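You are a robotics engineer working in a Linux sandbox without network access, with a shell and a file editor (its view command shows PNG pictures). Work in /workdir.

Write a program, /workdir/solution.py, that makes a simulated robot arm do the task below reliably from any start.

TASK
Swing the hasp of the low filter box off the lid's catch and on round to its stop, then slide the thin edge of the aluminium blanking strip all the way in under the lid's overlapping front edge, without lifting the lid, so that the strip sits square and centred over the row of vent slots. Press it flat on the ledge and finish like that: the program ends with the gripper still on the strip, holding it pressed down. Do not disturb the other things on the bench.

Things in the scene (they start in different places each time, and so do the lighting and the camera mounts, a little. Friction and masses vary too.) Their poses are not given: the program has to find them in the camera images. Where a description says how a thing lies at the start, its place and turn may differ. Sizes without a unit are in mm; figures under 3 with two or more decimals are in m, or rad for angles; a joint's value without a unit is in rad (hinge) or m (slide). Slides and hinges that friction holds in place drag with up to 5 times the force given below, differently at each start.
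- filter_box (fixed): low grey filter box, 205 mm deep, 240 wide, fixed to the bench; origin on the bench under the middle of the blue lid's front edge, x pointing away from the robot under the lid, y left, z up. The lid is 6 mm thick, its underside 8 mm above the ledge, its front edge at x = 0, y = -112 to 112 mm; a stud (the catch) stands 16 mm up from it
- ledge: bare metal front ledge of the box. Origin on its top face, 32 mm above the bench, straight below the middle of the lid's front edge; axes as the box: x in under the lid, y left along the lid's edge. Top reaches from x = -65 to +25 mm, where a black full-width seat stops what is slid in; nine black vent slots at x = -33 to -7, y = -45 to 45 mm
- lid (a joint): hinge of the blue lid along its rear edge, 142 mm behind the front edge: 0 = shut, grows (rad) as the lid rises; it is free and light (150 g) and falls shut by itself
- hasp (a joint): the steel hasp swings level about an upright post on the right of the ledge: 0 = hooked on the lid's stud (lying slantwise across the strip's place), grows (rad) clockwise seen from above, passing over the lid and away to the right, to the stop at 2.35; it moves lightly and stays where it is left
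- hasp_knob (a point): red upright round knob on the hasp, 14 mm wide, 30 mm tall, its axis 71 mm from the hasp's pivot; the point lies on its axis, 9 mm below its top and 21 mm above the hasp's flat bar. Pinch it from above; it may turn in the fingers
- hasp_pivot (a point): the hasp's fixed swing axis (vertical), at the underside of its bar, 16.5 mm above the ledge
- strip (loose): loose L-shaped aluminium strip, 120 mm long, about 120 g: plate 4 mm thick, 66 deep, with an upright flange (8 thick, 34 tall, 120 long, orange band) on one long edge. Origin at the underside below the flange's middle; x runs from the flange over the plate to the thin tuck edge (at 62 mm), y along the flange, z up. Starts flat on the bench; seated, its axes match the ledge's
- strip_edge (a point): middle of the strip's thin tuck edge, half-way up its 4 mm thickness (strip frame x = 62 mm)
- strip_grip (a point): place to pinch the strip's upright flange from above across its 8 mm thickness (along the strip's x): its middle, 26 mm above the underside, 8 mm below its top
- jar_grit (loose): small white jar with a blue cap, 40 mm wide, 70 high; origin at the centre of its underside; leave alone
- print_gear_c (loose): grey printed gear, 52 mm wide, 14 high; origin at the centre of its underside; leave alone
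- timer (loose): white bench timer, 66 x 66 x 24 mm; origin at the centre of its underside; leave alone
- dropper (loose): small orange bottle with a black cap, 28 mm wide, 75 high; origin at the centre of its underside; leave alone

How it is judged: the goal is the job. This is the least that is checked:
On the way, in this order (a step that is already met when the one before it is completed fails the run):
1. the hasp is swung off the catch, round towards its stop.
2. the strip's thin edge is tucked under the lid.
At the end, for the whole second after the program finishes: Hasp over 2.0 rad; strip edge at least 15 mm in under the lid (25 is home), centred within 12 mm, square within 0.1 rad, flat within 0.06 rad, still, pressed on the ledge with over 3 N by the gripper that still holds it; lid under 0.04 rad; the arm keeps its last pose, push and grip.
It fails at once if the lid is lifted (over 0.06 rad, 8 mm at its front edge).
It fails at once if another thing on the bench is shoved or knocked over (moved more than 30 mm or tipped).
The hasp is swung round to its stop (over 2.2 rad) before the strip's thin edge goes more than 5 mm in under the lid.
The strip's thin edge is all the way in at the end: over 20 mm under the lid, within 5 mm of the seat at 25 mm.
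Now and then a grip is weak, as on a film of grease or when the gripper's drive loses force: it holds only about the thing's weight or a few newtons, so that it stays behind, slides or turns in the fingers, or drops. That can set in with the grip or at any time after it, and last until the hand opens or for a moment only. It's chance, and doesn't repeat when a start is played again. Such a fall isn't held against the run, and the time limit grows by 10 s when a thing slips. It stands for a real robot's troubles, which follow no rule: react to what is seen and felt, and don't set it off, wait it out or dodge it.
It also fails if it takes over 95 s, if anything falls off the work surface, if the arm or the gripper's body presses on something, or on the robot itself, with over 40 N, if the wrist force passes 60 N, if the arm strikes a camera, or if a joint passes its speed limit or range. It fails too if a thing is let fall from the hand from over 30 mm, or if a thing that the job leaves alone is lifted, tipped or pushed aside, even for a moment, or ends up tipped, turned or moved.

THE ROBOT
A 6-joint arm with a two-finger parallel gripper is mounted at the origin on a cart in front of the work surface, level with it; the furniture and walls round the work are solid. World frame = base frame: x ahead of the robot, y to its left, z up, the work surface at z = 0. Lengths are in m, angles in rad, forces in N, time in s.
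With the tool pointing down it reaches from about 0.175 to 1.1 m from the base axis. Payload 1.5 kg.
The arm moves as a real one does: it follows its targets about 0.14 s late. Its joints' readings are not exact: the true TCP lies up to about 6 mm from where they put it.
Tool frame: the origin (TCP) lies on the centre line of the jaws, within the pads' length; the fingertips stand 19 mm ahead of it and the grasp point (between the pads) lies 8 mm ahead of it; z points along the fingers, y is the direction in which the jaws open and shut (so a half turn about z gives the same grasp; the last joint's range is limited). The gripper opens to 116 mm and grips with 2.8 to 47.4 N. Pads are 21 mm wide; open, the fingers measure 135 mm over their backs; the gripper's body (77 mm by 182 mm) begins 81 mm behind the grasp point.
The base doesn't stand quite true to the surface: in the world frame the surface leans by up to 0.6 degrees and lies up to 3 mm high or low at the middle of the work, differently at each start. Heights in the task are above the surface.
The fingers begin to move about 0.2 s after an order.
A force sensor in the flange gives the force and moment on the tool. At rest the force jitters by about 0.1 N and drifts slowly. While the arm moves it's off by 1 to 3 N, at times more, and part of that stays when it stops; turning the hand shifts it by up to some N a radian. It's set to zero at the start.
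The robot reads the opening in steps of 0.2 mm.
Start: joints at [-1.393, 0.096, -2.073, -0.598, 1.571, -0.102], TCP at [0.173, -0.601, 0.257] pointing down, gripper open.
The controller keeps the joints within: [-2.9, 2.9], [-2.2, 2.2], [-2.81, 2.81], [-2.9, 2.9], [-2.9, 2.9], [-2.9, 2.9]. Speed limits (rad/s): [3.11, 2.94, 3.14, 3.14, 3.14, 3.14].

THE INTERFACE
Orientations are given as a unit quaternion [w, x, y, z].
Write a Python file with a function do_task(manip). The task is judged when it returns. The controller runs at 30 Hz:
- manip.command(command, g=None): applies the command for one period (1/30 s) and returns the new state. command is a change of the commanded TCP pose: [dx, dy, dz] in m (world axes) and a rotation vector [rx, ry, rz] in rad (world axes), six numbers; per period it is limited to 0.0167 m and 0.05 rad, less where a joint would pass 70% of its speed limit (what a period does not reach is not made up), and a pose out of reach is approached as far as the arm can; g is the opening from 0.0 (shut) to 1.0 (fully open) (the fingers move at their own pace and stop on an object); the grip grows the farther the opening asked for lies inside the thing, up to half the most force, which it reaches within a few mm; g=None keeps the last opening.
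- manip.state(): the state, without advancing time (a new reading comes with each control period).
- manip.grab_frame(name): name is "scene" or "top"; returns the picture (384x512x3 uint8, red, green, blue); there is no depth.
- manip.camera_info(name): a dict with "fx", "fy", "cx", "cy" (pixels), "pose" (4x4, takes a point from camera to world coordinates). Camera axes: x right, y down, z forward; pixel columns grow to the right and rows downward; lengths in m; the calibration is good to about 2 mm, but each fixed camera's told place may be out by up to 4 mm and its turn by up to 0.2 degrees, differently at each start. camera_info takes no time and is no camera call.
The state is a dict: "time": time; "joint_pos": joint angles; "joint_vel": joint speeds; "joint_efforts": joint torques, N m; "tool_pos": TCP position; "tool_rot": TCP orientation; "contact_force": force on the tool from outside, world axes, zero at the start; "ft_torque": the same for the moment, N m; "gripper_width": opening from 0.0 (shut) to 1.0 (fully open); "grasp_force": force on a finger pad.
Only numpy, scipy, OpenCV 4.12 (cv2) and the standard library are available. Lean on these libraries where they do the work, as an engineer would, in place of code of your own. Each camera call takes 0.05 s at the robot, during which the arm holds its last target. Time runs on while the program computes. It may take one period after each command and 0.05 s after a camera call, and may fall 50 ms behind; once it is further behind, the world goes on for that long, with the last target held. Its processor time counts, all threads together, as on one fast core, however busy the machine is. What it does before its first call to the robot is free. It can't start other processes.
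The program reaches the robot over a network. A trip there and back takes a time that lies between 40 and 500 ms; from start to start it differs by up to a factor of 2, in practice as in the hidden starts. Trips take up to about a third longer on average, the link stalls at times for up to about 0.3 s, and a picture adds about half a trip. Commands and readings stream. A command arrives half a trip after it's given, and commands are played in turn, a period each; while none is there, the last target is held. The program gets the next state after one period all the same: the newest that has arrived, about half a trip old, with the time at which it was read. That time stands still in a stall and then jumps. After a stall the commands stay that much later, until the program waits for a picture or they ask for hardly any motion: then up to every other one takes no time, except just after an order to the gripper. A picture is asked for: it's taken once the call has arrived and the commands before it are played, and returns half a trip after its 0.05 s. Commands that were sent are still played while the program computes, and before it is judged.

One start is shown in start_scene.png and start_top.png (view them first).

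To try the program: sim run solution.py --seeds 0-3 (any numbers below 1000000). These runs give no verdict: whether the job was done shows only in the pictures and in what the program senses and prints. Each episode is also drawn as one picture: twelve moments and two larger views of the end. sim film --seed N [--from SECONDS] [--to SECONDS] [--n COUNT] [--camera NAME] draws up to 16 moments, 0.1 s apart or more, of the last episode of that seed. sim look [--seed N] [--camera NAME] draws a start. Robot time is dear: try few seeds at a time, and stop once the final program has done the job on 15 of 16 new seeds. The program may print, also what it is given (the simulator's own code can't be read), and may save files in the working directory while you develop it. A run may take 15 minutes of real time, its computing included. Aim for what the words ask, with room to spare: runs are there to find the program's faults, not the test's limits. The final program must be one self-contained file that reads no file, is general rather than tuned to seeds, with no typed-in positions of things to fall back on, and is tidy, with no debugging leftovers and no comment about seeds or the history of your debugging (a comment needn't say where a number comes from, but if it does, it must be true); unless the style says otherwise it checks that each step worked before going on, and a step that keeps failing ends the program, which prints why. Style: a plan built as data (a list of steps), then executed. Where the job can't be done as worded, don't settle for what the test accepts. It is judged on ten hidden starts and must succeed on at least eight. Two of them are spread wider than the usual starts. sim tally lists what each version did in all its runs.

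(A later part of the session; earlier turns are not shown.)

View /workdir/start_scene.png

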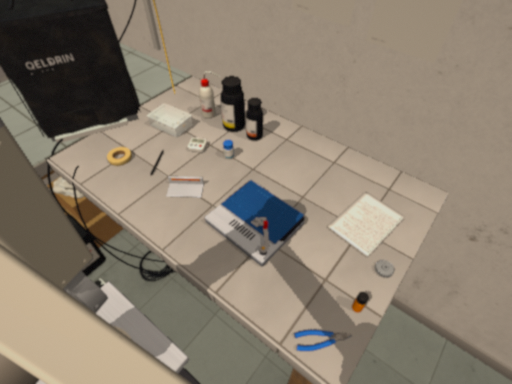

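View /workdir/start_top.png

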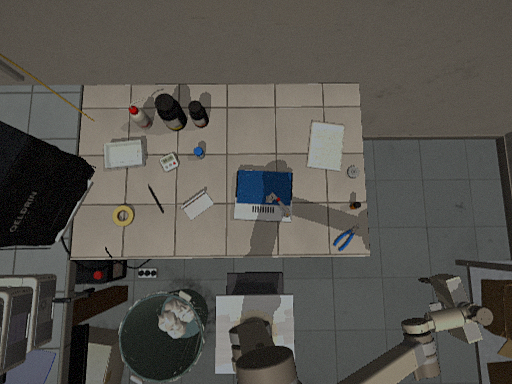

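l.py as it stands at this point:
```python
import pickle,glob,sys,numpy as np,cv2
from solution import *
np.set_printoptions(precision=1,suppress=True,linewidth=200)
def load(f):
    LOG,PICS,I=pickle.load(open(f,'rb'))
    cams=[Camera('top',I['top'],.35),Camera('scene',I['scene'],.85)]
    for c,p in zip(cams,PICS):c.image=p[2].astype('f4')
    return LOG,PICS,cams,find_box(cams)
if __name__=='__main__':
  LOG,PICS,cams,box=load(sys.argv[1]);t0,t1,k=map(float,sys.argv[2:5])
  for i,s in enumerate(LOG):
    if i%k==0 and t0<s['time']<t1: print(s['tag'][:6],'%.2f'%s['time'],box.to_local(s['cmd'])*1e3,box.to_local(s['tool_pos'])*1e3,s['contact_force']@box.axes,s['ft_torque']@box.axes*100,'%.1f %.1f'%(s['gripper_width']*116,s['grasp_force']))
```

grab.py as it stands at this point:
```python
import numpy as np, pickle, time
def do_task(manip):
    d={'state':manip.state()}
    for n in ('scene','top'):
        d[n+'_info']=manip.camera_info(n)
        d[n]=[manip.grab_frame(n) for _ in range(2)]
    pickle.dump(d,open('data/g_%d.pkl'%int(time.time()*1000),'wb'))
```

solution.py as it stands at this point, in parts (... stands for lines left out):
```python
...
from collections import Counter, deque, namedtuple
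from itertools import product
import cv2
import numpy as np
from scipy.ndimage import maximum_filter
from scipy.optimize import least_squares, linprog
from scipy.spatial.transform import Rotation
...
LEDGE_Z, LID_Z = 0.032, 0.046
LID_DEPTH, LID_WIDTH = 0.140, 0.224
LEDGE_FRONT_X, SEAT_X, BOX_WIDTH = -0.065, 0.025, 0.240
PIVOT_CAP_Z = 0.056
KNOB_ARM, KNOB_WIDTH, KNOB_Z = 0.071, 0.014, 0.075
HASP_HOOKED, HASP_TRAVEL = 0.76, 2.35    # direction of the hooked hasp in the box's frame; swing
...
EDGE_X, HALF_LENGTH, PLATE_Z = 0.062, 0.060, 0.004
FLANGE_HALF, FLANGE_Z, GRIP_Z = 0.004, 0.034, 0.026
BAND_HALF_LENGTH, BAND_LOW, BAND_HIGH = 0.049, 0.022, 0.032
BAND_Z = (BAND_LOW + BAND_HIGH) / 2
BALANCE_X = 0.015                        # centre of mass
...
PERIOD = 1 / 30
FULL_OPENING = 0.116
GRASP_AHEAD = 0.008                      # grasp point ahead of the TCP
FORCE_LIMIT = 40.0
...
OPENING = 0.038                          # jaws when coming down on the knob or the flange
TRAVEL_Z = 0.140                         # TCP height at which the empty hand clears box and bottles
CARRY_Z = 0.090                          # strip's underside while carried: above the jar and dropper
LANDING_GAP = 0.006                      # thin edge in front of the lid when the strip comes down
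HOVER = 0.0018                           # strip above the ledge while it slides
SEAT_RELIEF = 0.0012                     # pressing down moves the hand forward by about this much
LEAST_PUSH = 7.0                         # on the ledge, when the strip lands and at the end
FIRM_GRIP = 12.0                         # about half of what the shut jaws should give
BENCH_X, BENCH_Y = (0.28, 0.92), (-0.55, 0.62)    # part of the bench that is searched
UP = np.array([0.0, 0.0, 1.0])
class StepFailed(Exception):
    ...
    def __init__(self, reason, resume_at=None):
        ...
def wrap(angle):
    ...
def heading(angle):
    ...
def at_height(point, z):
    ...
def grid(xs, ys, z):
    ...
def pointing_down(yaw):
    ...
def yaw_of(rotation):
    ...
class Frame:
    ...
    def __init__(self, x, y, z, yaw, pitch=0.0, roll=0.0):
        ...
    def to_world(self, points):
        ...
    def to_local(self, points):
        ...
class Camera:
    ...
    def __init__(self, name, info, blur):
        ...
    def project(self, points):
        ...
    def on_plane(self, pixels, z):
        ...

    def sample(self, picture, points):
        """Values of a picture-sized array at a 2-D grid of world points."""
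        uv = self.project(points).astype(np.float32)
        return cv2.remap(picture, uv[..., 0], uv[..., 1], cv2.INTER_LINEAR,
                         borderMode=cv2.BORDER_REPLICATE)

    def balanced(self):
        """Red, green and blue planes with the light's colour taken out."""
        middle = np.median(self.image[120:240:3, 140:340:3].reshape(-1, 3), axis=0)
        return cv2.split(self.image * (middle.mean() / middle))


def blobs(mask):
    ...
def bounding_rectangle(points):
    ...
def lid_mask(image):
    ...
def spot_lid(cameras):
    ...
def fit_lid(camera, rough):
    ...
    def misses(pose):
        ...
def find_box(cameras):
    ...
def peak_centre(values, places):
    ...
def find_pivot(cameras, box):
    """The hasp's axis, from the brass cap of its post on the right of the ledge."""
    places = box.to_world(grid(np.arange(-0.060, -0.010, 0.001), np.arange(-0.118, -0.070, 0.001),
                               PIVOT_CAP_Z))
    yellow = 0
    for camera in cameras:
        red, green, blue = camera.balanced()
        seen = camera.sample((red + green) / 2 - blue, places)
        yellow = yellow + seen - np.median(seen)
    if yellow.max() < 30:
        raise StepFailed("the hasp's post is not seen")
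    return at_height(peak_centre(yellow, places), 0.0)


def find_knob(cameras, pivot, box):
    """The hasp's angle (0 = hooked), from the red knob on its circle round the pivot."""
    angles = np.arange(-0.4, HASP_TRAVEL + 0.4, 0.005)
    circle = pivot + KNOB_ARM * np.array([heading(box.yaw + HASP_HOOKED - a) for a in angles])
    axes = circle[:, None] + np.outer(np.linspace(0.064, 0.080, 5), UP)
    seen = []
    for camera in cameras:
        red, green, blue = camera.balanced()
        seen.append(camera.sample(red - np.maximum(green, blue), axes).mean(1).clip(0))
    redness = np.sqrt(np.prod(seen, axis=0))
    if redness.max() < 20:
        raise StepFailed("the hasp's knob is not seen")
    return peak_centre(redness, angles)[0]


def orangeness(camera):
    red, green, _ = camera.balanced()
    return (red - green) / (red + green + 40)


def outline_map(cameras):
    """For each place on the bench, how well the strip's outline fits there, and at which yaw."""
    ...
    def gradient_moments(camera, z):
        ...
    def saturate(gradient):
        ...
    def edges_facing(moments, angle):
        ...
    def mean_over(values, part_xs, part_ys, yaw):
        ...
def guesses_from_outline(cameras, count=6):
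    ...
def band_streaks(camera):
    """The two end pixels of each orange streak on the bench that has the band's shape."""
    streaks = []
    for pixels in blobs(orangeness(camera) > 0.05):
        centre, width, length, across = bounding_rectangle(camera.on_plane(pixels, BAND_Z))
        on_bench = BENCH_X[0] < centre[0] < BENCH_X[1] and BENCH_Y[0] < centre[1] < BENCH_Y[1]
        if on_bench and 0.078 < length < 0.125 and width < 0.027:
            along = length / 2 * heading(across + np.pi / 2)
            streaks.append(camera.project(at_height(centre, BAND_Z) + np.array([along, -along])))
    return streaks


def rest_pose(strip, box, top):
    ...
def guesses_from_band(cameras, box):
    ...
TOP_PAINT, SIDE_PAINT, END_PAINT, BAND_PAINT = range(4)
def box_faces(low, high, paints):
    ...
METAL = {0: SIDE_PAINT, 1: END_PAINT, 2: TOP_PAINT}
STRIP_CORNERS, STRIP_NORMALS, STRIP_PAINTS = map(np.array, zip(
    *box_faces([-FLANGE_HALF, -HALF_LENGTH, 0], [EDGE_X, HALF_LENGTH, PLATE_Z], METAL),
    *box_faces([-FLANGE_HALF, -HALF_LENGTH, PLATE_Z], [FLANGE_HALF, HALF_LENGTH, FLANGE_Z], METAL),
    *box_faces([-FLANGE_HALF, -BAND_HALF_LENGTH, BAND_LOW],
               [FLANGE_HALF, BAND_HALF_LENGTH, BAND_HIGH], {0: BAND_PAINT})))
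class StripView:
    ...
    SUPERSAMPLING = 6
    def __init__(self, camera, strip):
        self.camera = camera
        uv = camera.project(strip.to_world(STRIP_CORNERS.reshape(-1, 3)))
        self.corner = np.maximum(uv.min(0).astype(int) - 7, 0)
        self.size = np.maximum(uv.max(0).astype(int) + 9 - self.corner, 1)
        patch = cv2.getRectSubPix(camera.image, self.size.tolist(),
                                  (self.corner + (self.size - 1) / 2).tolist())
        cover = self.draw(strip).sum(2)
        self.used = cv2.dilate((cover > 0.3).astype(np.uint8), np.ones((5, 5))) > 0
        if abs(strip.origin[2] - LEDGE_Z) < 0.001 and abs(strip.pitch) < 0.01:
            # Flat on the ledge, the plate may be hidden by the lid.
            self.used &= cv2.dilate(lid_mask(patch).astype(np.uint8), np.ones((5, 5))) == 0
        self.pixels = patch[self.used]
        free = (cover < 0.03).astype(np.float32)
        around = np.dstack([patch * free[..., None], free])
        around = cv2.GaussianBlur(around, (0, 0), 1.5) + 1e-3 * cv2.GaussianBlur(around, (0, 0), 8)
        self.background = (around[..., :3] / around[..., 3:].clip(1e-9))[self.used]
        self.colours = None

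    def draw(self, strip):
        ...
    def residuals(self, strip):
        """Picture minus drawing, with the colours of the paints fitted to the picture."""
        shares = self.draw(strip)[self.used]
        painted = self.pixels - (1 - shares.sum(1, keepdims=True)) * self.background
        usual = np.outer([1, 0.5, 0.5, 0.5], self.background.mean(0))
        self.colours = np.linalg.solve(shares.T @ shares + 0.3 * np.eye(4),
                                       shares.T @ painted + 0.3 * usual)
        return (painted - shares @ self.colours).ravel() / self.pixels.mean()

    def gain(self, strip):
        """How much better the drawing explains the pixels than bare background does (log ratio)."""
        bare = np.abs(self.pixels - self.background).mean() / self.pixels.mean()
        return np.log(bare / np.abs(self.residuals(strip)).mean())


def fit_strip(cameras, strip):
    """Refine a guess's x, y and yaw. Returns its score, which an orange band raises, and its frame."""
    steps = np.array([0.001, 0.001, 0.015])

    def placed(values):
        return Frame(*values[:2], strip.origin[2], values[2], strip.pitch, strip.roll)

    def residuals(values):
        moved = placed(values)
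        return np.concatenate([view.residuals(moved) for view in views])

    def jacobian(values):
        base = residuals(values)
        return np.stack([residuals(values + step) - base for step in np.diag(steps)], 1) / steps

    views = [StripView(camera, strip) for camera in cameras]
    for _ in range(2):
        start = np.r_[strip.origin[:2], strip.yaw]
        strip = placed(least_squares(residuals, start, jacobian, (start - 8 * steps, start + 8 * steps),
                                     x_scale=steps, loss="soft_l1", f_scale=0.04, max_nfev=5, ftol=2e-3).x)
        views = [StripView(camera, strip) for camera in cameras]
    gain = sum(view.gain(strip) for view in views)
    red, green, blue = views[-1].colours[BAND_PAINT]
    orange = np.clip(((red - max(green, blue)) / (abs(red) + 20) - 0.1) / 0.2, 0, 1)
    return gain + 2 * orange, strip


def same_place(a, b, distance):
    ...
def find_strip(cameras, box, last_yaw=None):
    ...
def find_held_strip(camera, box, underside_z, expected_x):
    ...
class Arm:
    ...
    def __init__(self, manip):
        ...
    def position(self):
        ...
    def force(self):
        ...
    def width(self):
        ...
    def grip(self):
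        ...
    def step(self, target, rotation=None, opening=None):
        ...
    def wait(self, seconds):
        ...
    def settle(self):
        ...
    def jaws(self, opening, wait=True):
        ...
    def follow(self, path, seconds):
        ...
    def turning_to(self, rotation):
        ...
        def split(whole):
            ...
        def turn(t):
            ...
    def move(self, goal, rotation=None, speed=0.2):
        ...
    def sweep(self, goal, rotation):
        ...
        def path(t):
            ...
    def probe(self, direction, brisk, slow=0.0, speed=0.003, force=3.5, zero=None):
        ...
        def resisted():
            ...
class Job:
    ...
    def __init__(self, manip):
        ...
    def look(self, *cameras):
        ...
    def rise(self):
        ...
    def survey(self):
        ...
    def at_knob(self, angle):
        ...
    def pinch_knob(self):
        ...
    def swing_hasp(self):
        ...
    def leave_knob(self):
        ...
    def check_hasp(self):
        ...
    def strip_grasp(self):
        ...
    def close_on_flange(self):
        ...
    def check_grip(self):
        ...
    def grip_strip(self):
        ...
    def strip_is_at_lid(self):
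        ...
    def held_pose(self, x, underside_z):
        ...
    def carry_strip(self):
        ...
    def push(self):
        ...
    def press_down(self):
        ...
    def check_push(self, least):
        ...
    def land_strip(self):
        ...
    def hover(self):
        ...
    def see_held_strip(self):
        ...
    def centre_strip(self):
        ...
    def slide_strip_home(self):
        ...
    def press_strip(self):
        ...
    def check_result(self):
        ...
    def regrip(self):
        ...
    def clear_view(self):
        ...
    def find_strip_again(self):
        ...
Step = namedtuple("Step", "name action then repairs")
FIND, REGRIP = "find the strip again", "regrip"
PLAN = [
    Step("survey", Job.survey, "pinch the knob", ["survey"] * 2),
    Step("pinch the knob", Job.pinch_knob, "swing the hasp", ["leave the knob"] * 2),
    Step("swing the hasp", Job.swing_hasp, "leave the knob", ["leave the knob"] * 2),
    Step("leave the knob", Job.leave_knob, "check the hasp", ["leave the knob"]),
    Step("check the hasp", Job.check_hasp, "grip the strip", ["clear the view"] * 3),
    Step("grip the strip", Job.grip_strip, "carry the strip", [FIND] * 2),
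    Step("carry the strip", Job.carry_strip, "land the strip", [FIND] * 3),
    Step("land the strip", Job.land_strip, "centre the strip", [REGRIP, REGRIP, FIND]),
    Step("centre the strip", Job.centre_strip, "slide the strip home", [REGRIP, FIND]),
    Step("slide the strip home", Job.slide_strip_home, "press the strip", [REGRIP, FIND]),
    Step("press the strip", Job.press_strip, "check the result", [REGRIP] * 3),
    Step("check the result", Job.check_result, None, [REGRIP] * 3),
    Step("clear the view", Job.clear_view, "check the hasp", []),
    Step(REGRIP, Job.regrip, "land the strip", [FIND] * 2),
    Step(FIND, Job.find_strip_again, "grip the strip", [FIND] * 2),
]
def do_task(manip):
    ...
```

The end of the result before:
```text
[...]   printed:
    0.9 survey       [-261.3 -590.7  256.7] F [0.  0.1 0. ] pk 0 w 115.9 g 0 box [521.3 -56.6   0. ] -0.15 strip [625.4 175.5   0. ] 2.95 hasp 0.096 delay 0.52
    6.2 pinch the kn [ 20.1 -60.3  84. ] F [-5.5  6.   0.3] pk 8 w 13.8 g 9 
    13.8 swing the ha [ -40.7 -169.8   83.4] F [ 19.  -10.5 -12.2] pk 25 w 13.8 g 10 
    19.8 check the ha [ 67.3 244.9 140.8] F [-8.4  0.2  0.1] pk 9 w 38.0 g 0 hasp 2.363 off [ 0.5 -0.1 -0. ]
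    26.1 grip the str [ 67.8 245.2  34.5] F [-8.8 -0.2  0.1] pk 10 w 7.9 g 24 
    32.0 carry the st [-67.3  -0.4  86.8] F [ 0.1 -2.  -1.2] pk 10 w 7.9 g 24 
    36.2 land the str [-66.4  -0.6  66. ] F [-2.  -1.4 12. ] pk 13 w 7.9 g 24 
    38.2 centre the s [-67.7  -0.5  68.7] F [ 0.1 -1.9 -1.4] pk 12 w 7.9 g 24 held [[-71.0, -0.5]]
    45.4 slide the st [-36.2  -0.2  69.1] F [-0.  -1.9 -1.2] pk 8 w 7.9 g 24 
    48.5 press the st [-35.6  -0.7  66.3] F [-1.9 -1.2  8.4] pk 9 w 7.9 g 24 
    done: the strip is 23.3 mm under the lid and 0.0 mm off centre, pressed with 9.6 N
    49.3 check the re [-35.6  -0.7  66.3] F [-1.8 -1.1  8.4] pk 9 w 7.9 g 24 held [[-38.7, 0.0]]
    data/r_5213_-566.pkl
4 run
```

```bash
cd /workdir; cat > d.py <<'E'
from l import *
LOG,PICS,cams,box=load(sys.argv[1])
for g in guesses_from_band(cams,box): s,S=fit_strip(cams,g);print('band',g.origin*1e3,np.degrees(g.yaw).round(),s)
for g,o in guesses_from_outline(cams): s,S=fit_strip(cams,g);print('out',g.origin*1e3,np.degrees(g.yaw).round(),o,s)
ims=[cv2.resize(c.image,None,fx=2,fy=2,interpolation=cv2.INTER_CUBIC) for c in cams]
o=cv2.resize(np.dstack([orangeness(cams[1])*1500]*3),None,fx=2,fy=2)
cv2.imwrite('pics/a.png',np.vstack([np.hstack(ims),np.hstack([o*0,o])])[...,::-1].clip(0,255).astype('u1'))
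E
python3 d.py data/r_4923_-1681.pkl
```

View /workdir/pics/a.png

```text
out [622. 170.   0.] 132.0 -2.5748863 2.2486500227278574
out [670. 395.   0.] 0.0 -3.079247 1.6513145463233005
out [ 727. -169.    0.] 180.0 -3.307688 2.664376053439006
out [ 595. -391.    0.] 90.0 -3.4849439 2.690583600075336
out [742. 395.   0.] 180.0 -3.5863152 1.4095076303982306
out [811. 395.   0.] 180.0 -3.640671 2.7854405893348257
```

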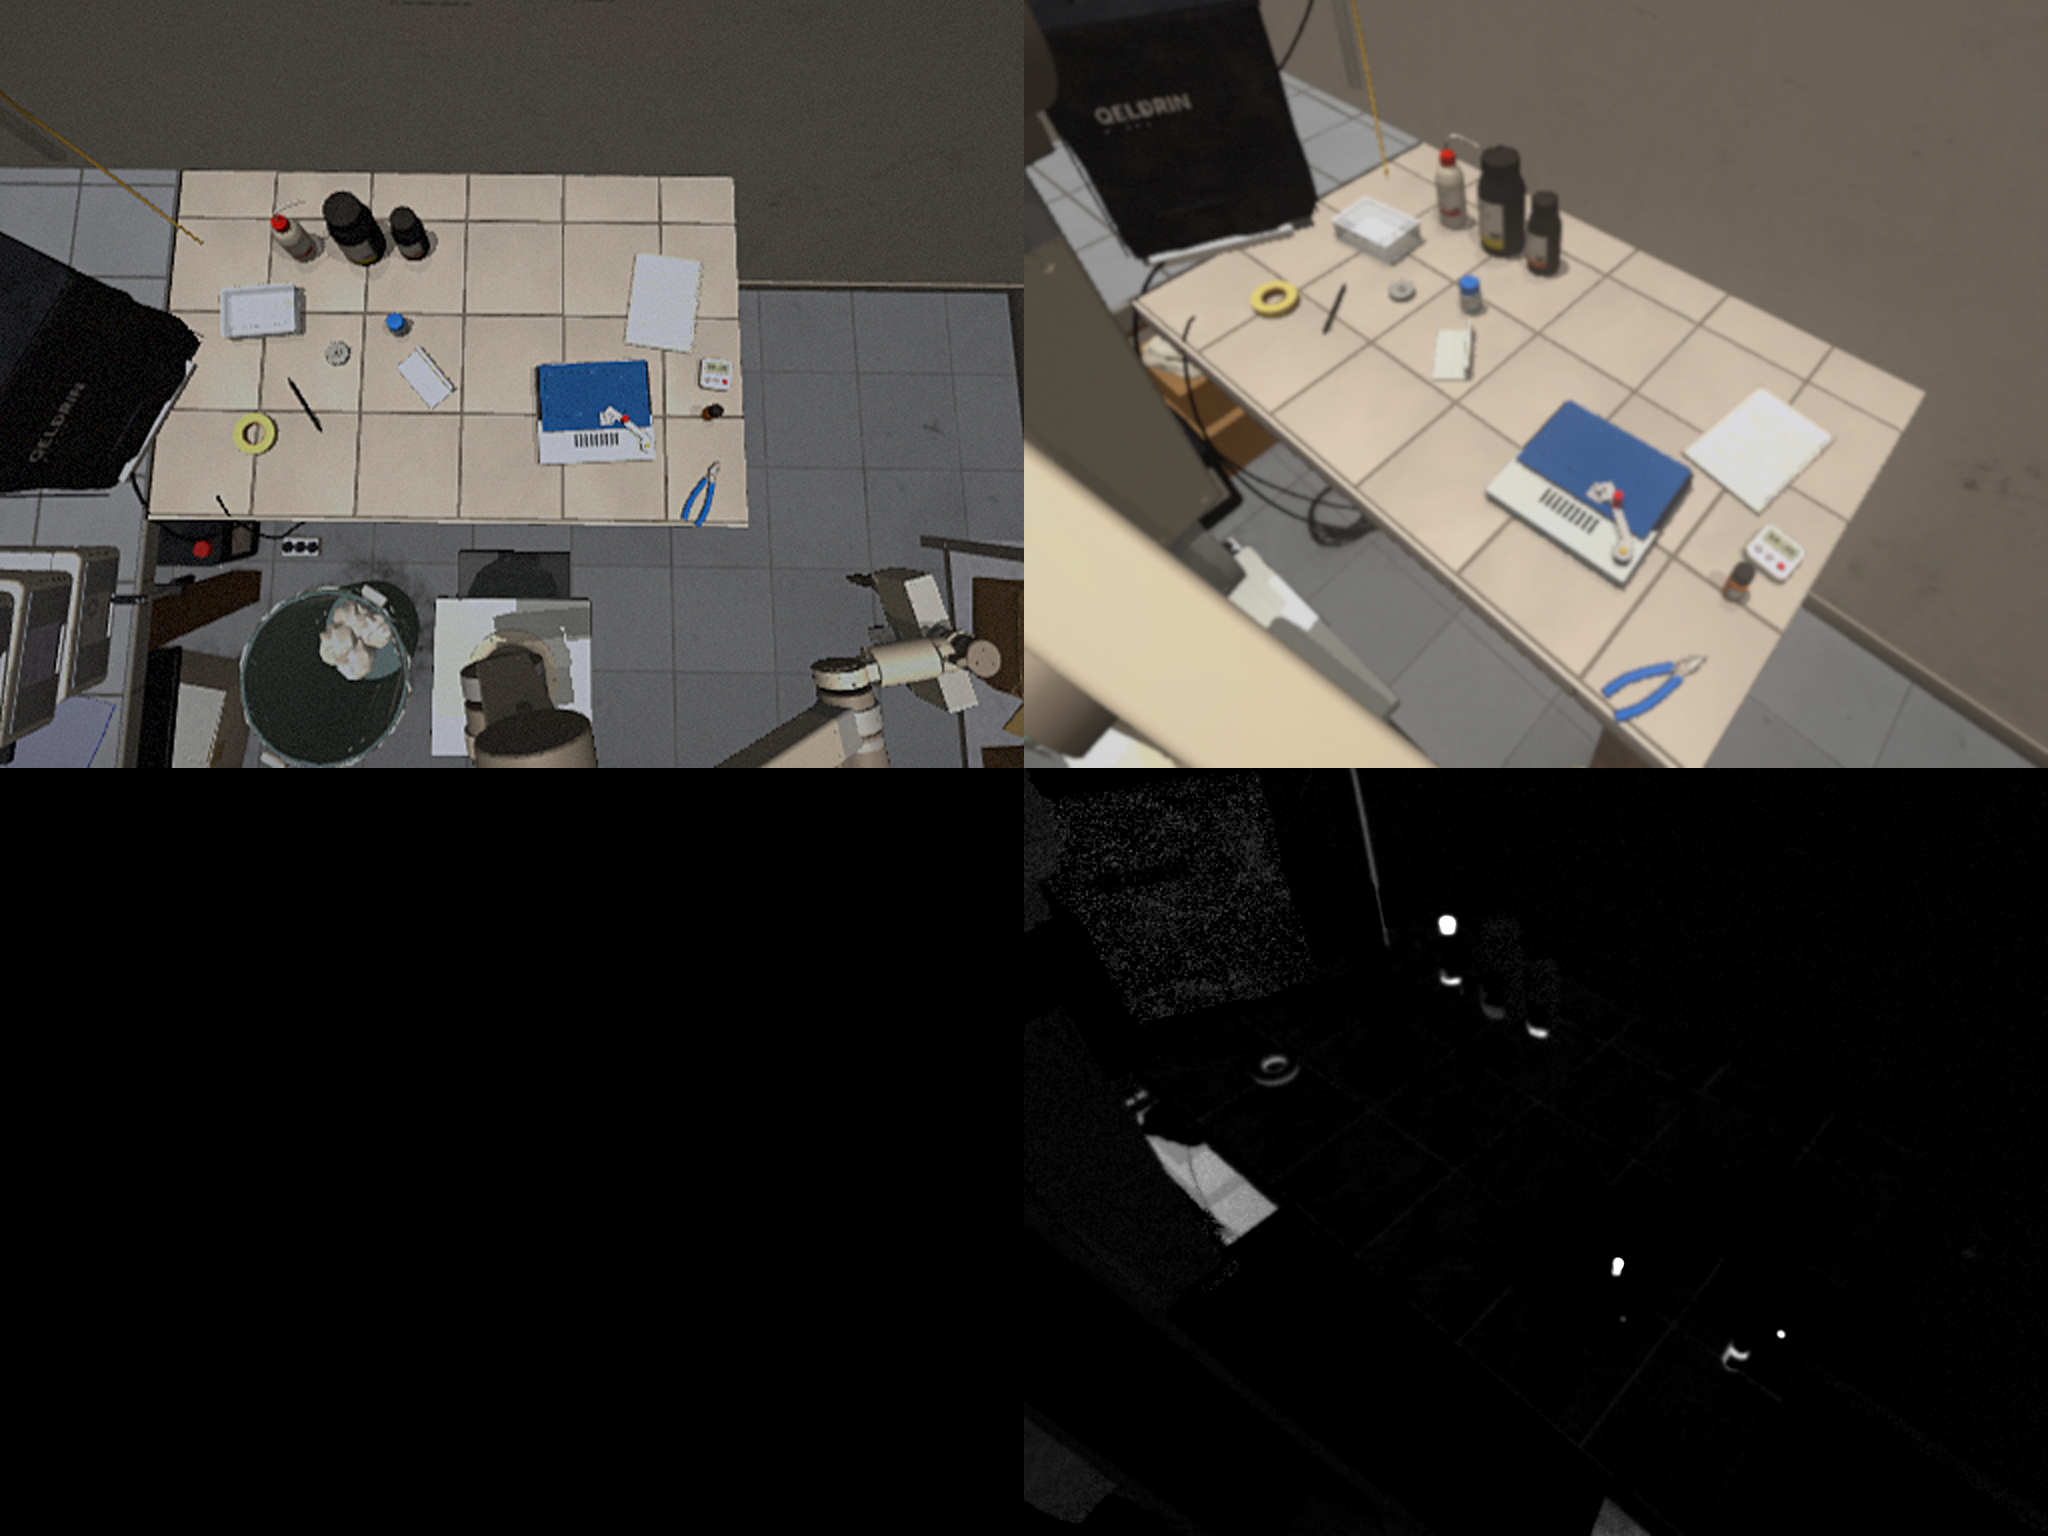

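```bash
cd /workdir; sed -i "s/range(2)/range(1)/; s#data/g_%d.pkl'%int(time.time()\*1000)#data/h_%d.pkl'%int(time.time()*1e6)#" grab.py; sim run grab.py --seeds 100-139 | grep -c ran; ls data/h_* | wc -l
cat > e5.py <<'E'
exec(open('ed.py').read())
rep('''    gain = sum(view.gain(strip) for view in views)
    red, green, blue = views[-1].colours[BAND_PAINT]
    orange = np.clip(((red - max(green, blue)) / (abs(red) + 20) - 0.1) / 0.2, 0, 1)
    return gain + 2 * orange, strip
''','''    return sum(view.gain(strip) for view in views) + 2 * views[-1].band_evidence(strip), strip
''')
rep('''Returns its score, which an orange band raises, and its frame."""''','''Returns its score and its frame."""''')
rep('''

def fit_strip(''','''
    def band_evidence(self, strip):
        """1 if the band shows where it should, -1 if it should but does not, 0 if it is edge-on."""
        share = self.draw(strip)[self.used][:, BAND_PAINT]
        if share.sum() < 1:
            return 0.0
        visible = np.average(share, weights=share)
        orange = np.average(self.orange[self.used], weights=share) / visible
        return np.clip((visible - 0.05) / 0.15, 0, 1) * np.clip(orange / 0.06 - 1, -1, 1)


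def fit_strip(''')
rep('''        patch = cv2.getRectSubPix(camera.image, self.size.tolist(),
                                  (self.corner + (self.size - 1) / 2).tolist())
''','''        patch = cv2.getRectSubPix(camera.image, self.size.tolist(),
                                  (self.corner + (self.size - 1) / 2).tolist())
        self.orange = orangeness(patch * camera.white_balance())
''')
between("    def balanced(self):","def blobs",'''    def white_balance(self):
        """Gains on red, green and blue that make the middle of the picture grey."""
        middle = np.median(self.image[120:240:4, 140:340:4].reshape(-1, 3), axis=0)
        return middle.mean() / middle

    def balanced(self):
        return self.image * self.white_balance()


''')
s=s.replace("red, green, blue = camera.balanced()","red, green, blue = cv2.split(camera.balanced())")
rep('''def orangeness(camera):
    red, green, _ = camera.balanced()''','''def orangeness(image):
    red, green, _ = cv2.split(image)''')
s=s.replace("orangeness(camera)","orangeness(camera.balanced())")
rep('''        self.colours = np.linalg.solve(shares.T @ shares + 0.3 * np.eye(4),
                                       shares.T @ painted + 0.3 * usual)
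        return (painted - shares @ self.colours)''','''        self.colours = np.linalg.solve(shares.T @ shares + 0.3 * np.eye(4), shares.T @ painted + 0.3 * usual)
        return (painted - shares @ self.colours)''')
open('solution.py','w').write(s)
E
python3 e5.py
cat > t2.py <<'E'
from l import *
import solution
def starts():
    for f in sorted(glob.glob('data/[gh]_*.pkl')):
        d=pickle.load(open(f,'rb'));cams=[]
        for n,b in(('top',.35),('scene',.85)):
            c=Camera(n,d[n+'_info'],b);c.image=d[n][0].astype('f4');cams.append(c)
        yield cams,find_box(cams)
    for f in('data/r_4923_-1681.pkl',):yield load(f)[2:]
if __name__=='__main__':
  T=[]
  for i,(cams,box) in enumerate(starts()):
    pv=find_pivot(cams,box);k=find_knob(cams,pv,box)
    S=find_strip(cams,box);rows=[]
    for g,o in guesses_from_outline(cams):
        s,F=fit_strip(cams,g);V=[StripView(c,F) for c in cams];gs=[v.gain(F) for v in V];b=V[1].band_evidence(F)
        led=np.median(cams[0].sample(cams[0].image,box.to_world(grid(np.linspace(-.058,-.042,4),np.linspace(-.05,.1,20),.032))).reshape(-1,3),0)
        col=V[0].colours[0];ch=np.abs(np.log(col.clip(1)/led));bg=np.median(V[0].background,0)
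        rows.append((s+o/2,'%s%.1f[o%.1f g%.1f %.1f b%.1f c%.2f r%.2f]'%('*' if same_place(F,S,.01) else ' ',s+o/2,o,*gs,b,np.ptp(np.log(col.clip(1)/led)),col.mean()/bg.mean())))
    rows.sort(reverse=True)
    print(i,(box.to_local(pv)*1e3)[:2],'%.2f'%k,len(guesses_from_band(cams,box)),*[r[1] for r in rows[:3]])
    r=[]
    for c in cams:
        u,v=c.project(S.to_world([.03,0,.01])).astype(int);t=cv2.resize(c.image[v-24:v+24,u-24:u+24],None,fx=3,fy=3,interpolation=cv2.INTER_CUBIC).clip(0,255).astype('u1')
        for P in([0,.06,.034],[0,-.06,.034],[.062,.06,.004],[.062,-.06,.004]):
            q=(c.project(S.to_world(P))-[u-24,v-24]+.5)*3;cv2.circle(t,q.astype(int).tolist(),2,(255,0,0) if P[0]==0 else (0,160,0),-1)
        cv2.putText(t,str(i),(2,12),0,.45,(0,0,255));r.append(t)
    T.append(np.hstack(r))
  while len(T)%6:T.append(T[0]*0)
  cv2.imwrite('pics/a.png',np.vstack([np.hstack(T[i:i+6]) for i in range(0,len(T),6)])[...,::-1])
E
OMP_NUM_THREADS=1 python3 t2.py
```

View /workdir/pics/a.png

```text
40
40
0 [-37.6 -99.1] 0.06 2 *3.0[o-3.1 g1.1 1.5 b1.0 c0.01 r1.13]  -1.5[o-3.4 g1.0 1.2 b-1.0 c0.00 r1.16]  -2.1[o-4.1 g0.9 1.0 b-0.9 c0.07 r1.16]
1 [ -38.9 -100.1] 0.12 2 *3.9[o-2.4 g1.5 1.7 b1.0 c0.00 r1.44]  -1.1[o-4.0 g0.7 1.1 b-0.5 c0.03 r1.08]  -1.8[o-4.1 g1.3 0.9 b-1.0 c0.03 r1.16]
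2 [-38.5 -98.9] 0.08 2 *3.3[o-2.7 g1.2 1.8 b0.8 c0.00 r1.11]  -0.8[o-3.0 g1.1 1.7 b-1.0 c0.00 r1.22]  -1.4[o-4.0 g1.3 1.3 b-1.0 c0.17 r1.17]
3 [-38.7 -99.1] 0.03 2 *3.3[o-3.3 g1.1 1.8 b1.0 c0.00 r1.18]  -2.1[o-3.1 g1.2 0.3 b-1.0 c0.06 r1.18]  -2.4[o-4.3 g0.8 1.0 b-1.0 c0.06 r1.16]
4 [-37.9 -99.3] 0.02 2 *3.6[o-2.6 g1.2 1.6 b1.0 c0.01 r1.15]  -0.8[o-3.0 g1.0 1.6 b-1.0 c0.01 r1.16]  -1.7[o-4.1 g1.1 0.8 b-0.8 c0.26 r1.17]
5 [-38.3 -99.9] 0.09 2 *3.5[o-2.5 g1.4 1.4 b1.0 c0.00 r1.39]  -0.7[o-3.4 g0.8 1.0 b-0.4 c0.07 r1.06]  -1.1[o-3.6 g1.0 1.1 b-0.6 c0.07 r1.21]
6 [ -38.5 -100. ] 0.13 2 *3.4[o-2.6 g0.9 1.8 b1.0 c0.01 r1.10]  -0.6[o-3.7 g1.0 0.9 b-0.3 c0.10 r1.14]  -0.7[o-3.7 g0.8 0.9 b-0.3 c0.10 r1.05]
7 [-38.6 -99.9] 0.05 2 *4.1[o-2.5 g1.3 2.0 b1.0 c0.00 r1.24]  -0.9[o-3.7 g0.8 1.2 b-0.5 c0.14 r1.07]  -1.3[o-3.6 g0.7 1.0 b-0.6 c0.13 r1.11]
8 [-37.8 -99.4] 0.10 2 *4.0[o-2.8 g1.3 2.1 b1.0 c0.01 r1.20]  0.7[o-3.4 g0.9 1.5 b0.0 c0.16 r1.20]  -1.0[o-3.9 g0.8 1.4 b-0.7 c0.16 r1.17]
9 [ -38.4 -100. ] 0.11 2 *3.2[o-2.0 g1.2 1.8 b0.6 c0.00 r1.20]  -0.4[o-2.5 g1.2 1.7 b-1.0 c0.00 r1.27]  -1.9[o-4.3 g0.3 0.6 b-0.3 c0.33 r1.12]
10 [-38.2 -99.5] 0.08 2 *3.7[o-2.3 g1.3 1.5 b1.0 c0.00 r1.27]  -0.3[o-4.4 g0.7 1.4 b-0.1 c0.09 r1.26]  -0.7[o-2.9 g1.3 1.5 b-1.0 c0.00 r1.26]
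11 [-39.  -98.9] 0.05 0 *3.3[o-2.0 g1.3 2.0 b0.5 c0.00 r1.21]  -1.8[o-4.3 g0.3 0.7 b-0.4 c0.10 r1.11]  -2.7[o-4.0 g0.5 0.8 b-1.0 c0.11 r1.03]
12 [-37.8 -98.9] 0.03 0 *1.4[o-3.0 g1.0 1.8 b0.1 c0.00 r1.17]  -0.0[o-2.7 g0.8 1.3 b-0.4 c0.01 r1.21]  -1.2[o-3.6 g1.0 0.2 b-0.3 c0.04 r1.19]
13 [-38.2 -99.9] 0.02 2 *4.4[o-2.0 g1.5 1.9 b1.0 c0.01 r1.35]  0.8[o-4.1 g1.2 1.9 b-0.1 c0.08 r1.25]  0.3[o-3.9 g1.2 1.4 b-0.2 c0.08 r1.29]
14 [-37.9 -99.6] 0.10 0 *1.7[o-2.1 g1.6 1.4 b-0.1 c0.01 r1.42]  -1.2[o-3.1 g1.3 0.9 b-0.9 c0.10 r1.26]  -1.9[o-3.2 g0.7 0.9 b-0.9 c0.02 r1.30]
15 [-38.7 -98.4] 0.06 2 *3.7[o-2.1 g1.5 1.9 b0.7 c0.04 r1.26]  -0.9[o-2.8 g0.5 1.8 b-0.9 c0.12 r1.01]  -2.0[o-3.7 g1.2 0.7 b-1.0 c0.11 r1.09]
16 [-38.  -99.2] 0.13 2 *3.3[o-3.0 g1.0 1.8 b1.0 c0.00 r1.14]  -0.7[o-3.1 g1.1 1.8 b-1.0 c0.00 r1.23]  -0.9[o-3.3 g1.1 1.5 b-1.0 c0.09 r1.19]
17 [-38.4 -99. ] 0.14 2 *4.4[o-2.4 g1.4 2.2 b1.0 c0.04 r1.25]  -0.3[o-3.3 g0.9 1.0 b-0.3 c0.22 r1.17]  -1.0[o-4.2 g0.9 1.6 b-0.7 c0.23 r1.20]
18 [-37.3 -99.3] 0.06 0 *1.1[o-2.3 g1.0 1.3 b0.0 c0.00 r1.27]  -0.1[o-3.9 g0.7 1.2 b-0.0 c0.06 r1.17]  -1.5[o-3.5 g0.6 0.9 b-0.7 c0.00 r1.23]
19 [-39.5 -99.5] 0.14 2 *3.6[o-2.5 g1.4 1.5 b1.0 c0.00 r1.25]  0.9[o-3.6 g0.8 1.3 b0.3 c0.07 r1.18]  -0.5[o-3.4 g0.9 1.3 b-0.5 c0.06 r1.12]
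20 [-37.7 -99.3] 0.08 2 *3.6[o-2.8 g1.0 2.0 b1.0 c0.01 r1.15]  -0.7[o-3.0 g1.0 1.8 b-1.0 c0.01 r1.20]  -1.6[o-4.1 g0.9 1.5 b-1.0 c0.16 r1.09]
21 [ -38.7 -100.1] 0.06 2 *3.5[o-2.5 g1.4 2.3 b0.5 c0.00 r1.22]  -1.4[o-3.7 g0.8 0.8 b-0.6 c0.14 r1.15]  -1.4[o-3.8 g1.5 1.1 b-1.0 c0.14 r1.24]
22 [-38.8 -99.4] 0.04 2 *4.2[o-2.0 g1.4 1.8 b1.0 c0.00 r1.41]  -0.6[o-2.4 g0.9 1.7 b-1.0 c0.00 r1.35]  -1.5[o-3.7 g1.4 1.0 b-1.0 c0.11 r1.22]
23 [-39.4 -99. ] 0.09 2 *4.5[o-2.0 g1.5 2.0 b1.0 c0.05 r1.31]  -0.4[o-2.6 g1.0 1.9 b-1.0 c0.05 r1.34]  -2.1[o-3.7 g0.5 1.1 b-0.9 c0.14 r1.04]
24 [-39.1 -99.2] 0.05 0 *1.8[o-2.3 g1.5 1.7 b-0.1 c0.01 r1.30]  -0.6[o-3.5 g0.9 0.9 b-0.3 c0.05 r1.16]  -0.9[o-3.5 g1.2 1.6 b-1.0 c0.05 r1.21]
25 [-39.2 -99.2] 0.11 2 *3.4[o-2.4 g1.2 1.4 b1.0 c0.01 r1.30]  -1.2[o-3.8 g1.0 1.7 b-1.0 c0.12 r1.20]  -2.1[o-3.9 g0.4 1.2 b-0.9 c0.11 r1.07]
26 [-38.7 -99.7] 0.08 2 *4.8[o-2.2 g1.4 2.5 b1.0 c0.01 r1.21]  -0.7[o-4.1 g1.2 0.6 b-0.3 c0.09 r1.12]  -2.1[o-3.9 g1.1 0.8 b-1.0 c0.09 r1.11]
27 [-38.5 -98.6] 0.02 2 *1.3[o-2.5 g1.3 1.3 b-0.0 c0.00 r1.35]  -0.4[o-4.2 g1.0 1.3 b-0.3 c0.07 r1.17]  -0.8[o-2.4 g1.0 1.4 b-1.0 c0.00 r1.28]
28 [-38.3 -99. ] 0.09 2 *3.3[o-3.0 g0.9 1.8 b1.0 c0.00 r1.07]  -1.1[o-3.5 g1.0 1.7 b-1.0 c0.01 r1.14]  -1.5[o-4.0 g0.9 1.5 b-1.0 c0.12 r1.12]
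29 [-38.4 -99.9] 0.02 0 *1.9[o-2.6 g1.0 2.2 b0.0 c0.01 r1.10]  -1.0[o-3.9 g1.4 1.5 b-1.0 c0.15 r1.20]  -1.5[o-3.9 g1.1 1.4 b-1.0 c0.15 r1.26]
30 [-38.2 -99.8] 0.09 2  -0.3[o-2.5 g1.2 1.7 b-1.0 c0.10 r1.58]  -0.7[o-4.2 g1.4 2.0 b-1.0 c0.09 r0.72]  -0.9[o-2.5 g1.1 1.3 b-1.0 c0.10 r1.50]
31 [-38.7 -99.7] 0.08 2 *4.0[o-2.1 g1.4 1.7 b1.0 c0.00 r1.19]  -0.5[o-2.8 g1.1 1.8 b-1.0 c0.00 r1.19]  -0.8[o-4.1 g1.1 1.1 b-0.5 c0.18 r1.13]
32 [-38.  -99.4] 0.08 2 *3.2[o-2.7 g1.1 1.6 b0.9 c0.01 r1.23]  -1.0[o-3.0 g0.8 1.7 b-1.0 c0.01 r1.20]  -1.6[o-4.1 g1.3 1.2 b-1.0 c0.09 r1.20]
33 [-38.7 -99.7] 0.11 2 *4.5[o-2.1 g1.5 2.0 b1.0 c0.00 r1.37]  -0.5[o-2.2 g0.9 1.7 b-1.0 c0.00 r1.31]  -1.9[o-4.0 g0.9 1.2 b-1.0 c0.09 r1.14]
34 [-38.7 -99.6] 0.08 0 *3.5[o-2.3 g1.5 1.8 b0.7 c0.00 r1.35]  -1.1[o-2.5 g0.8 1.3 b-1.0 c0.01 r1.26]  -1.2[o-3.3 g1.0 1.3 b-0.9 c0.05 r0.66]
35 [-38.3 -99.7] 0.12 2 *3.9[o-2.2 g1.0 2.0 b1.0 c0.03 r1.31]  -0.1[o-2.7 g1.1 2.2 b-1.0 c0.03 r1.34]  -0.2[o-4.0 g0.7 1.5 b-0.2 c0.10 r1.11]
36 [-38.  -99.1] 0.09 2 *4.3[o-2.4 g1.3 2.2 b1.0 c0.00 r1.13]  -1.5[o-3.8 g1.3 1.1 b-1.0 c0.13 r1.19]  -1.8[o-3.4 g0.4 1.4 b-1.0 c0.13 r0.97]
37 [-38.5 -99.7] 0.04 2  0.9[o-4.1 g0.2 0.7 b1.0 c0.00 r1.03]  -0.3[o-3.6 g1.2 1.1 b-0.4 c0.10 r1.22]  -1.9[o-3.5 g1.2 0.7 b-1.0 c0.10 r0.66]
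38 [-37.9 -99.7] 0.10 2 *4.3[o-2.0 g1.6 1.7 b1.0 c0.06 r1.37]  -0.5[o-2.6 g1.1 1.8 b-1.0 c0.06 r1.38]  -1.2[o-3.9 g1.0 1.8 b-1.0 c0.17 r1.20]
Traceback (most recent call last):
  File "/workdir/t2.py", line 14, in <module>
    S=find_strip(cams,box);rows=[]
  File "/workdir/solution.py", line 477, in find_strip
    raise StepFailed("the strip is not seen lying on its plate")
solution.StepFailed: the strip is not seen lying on its plate
```

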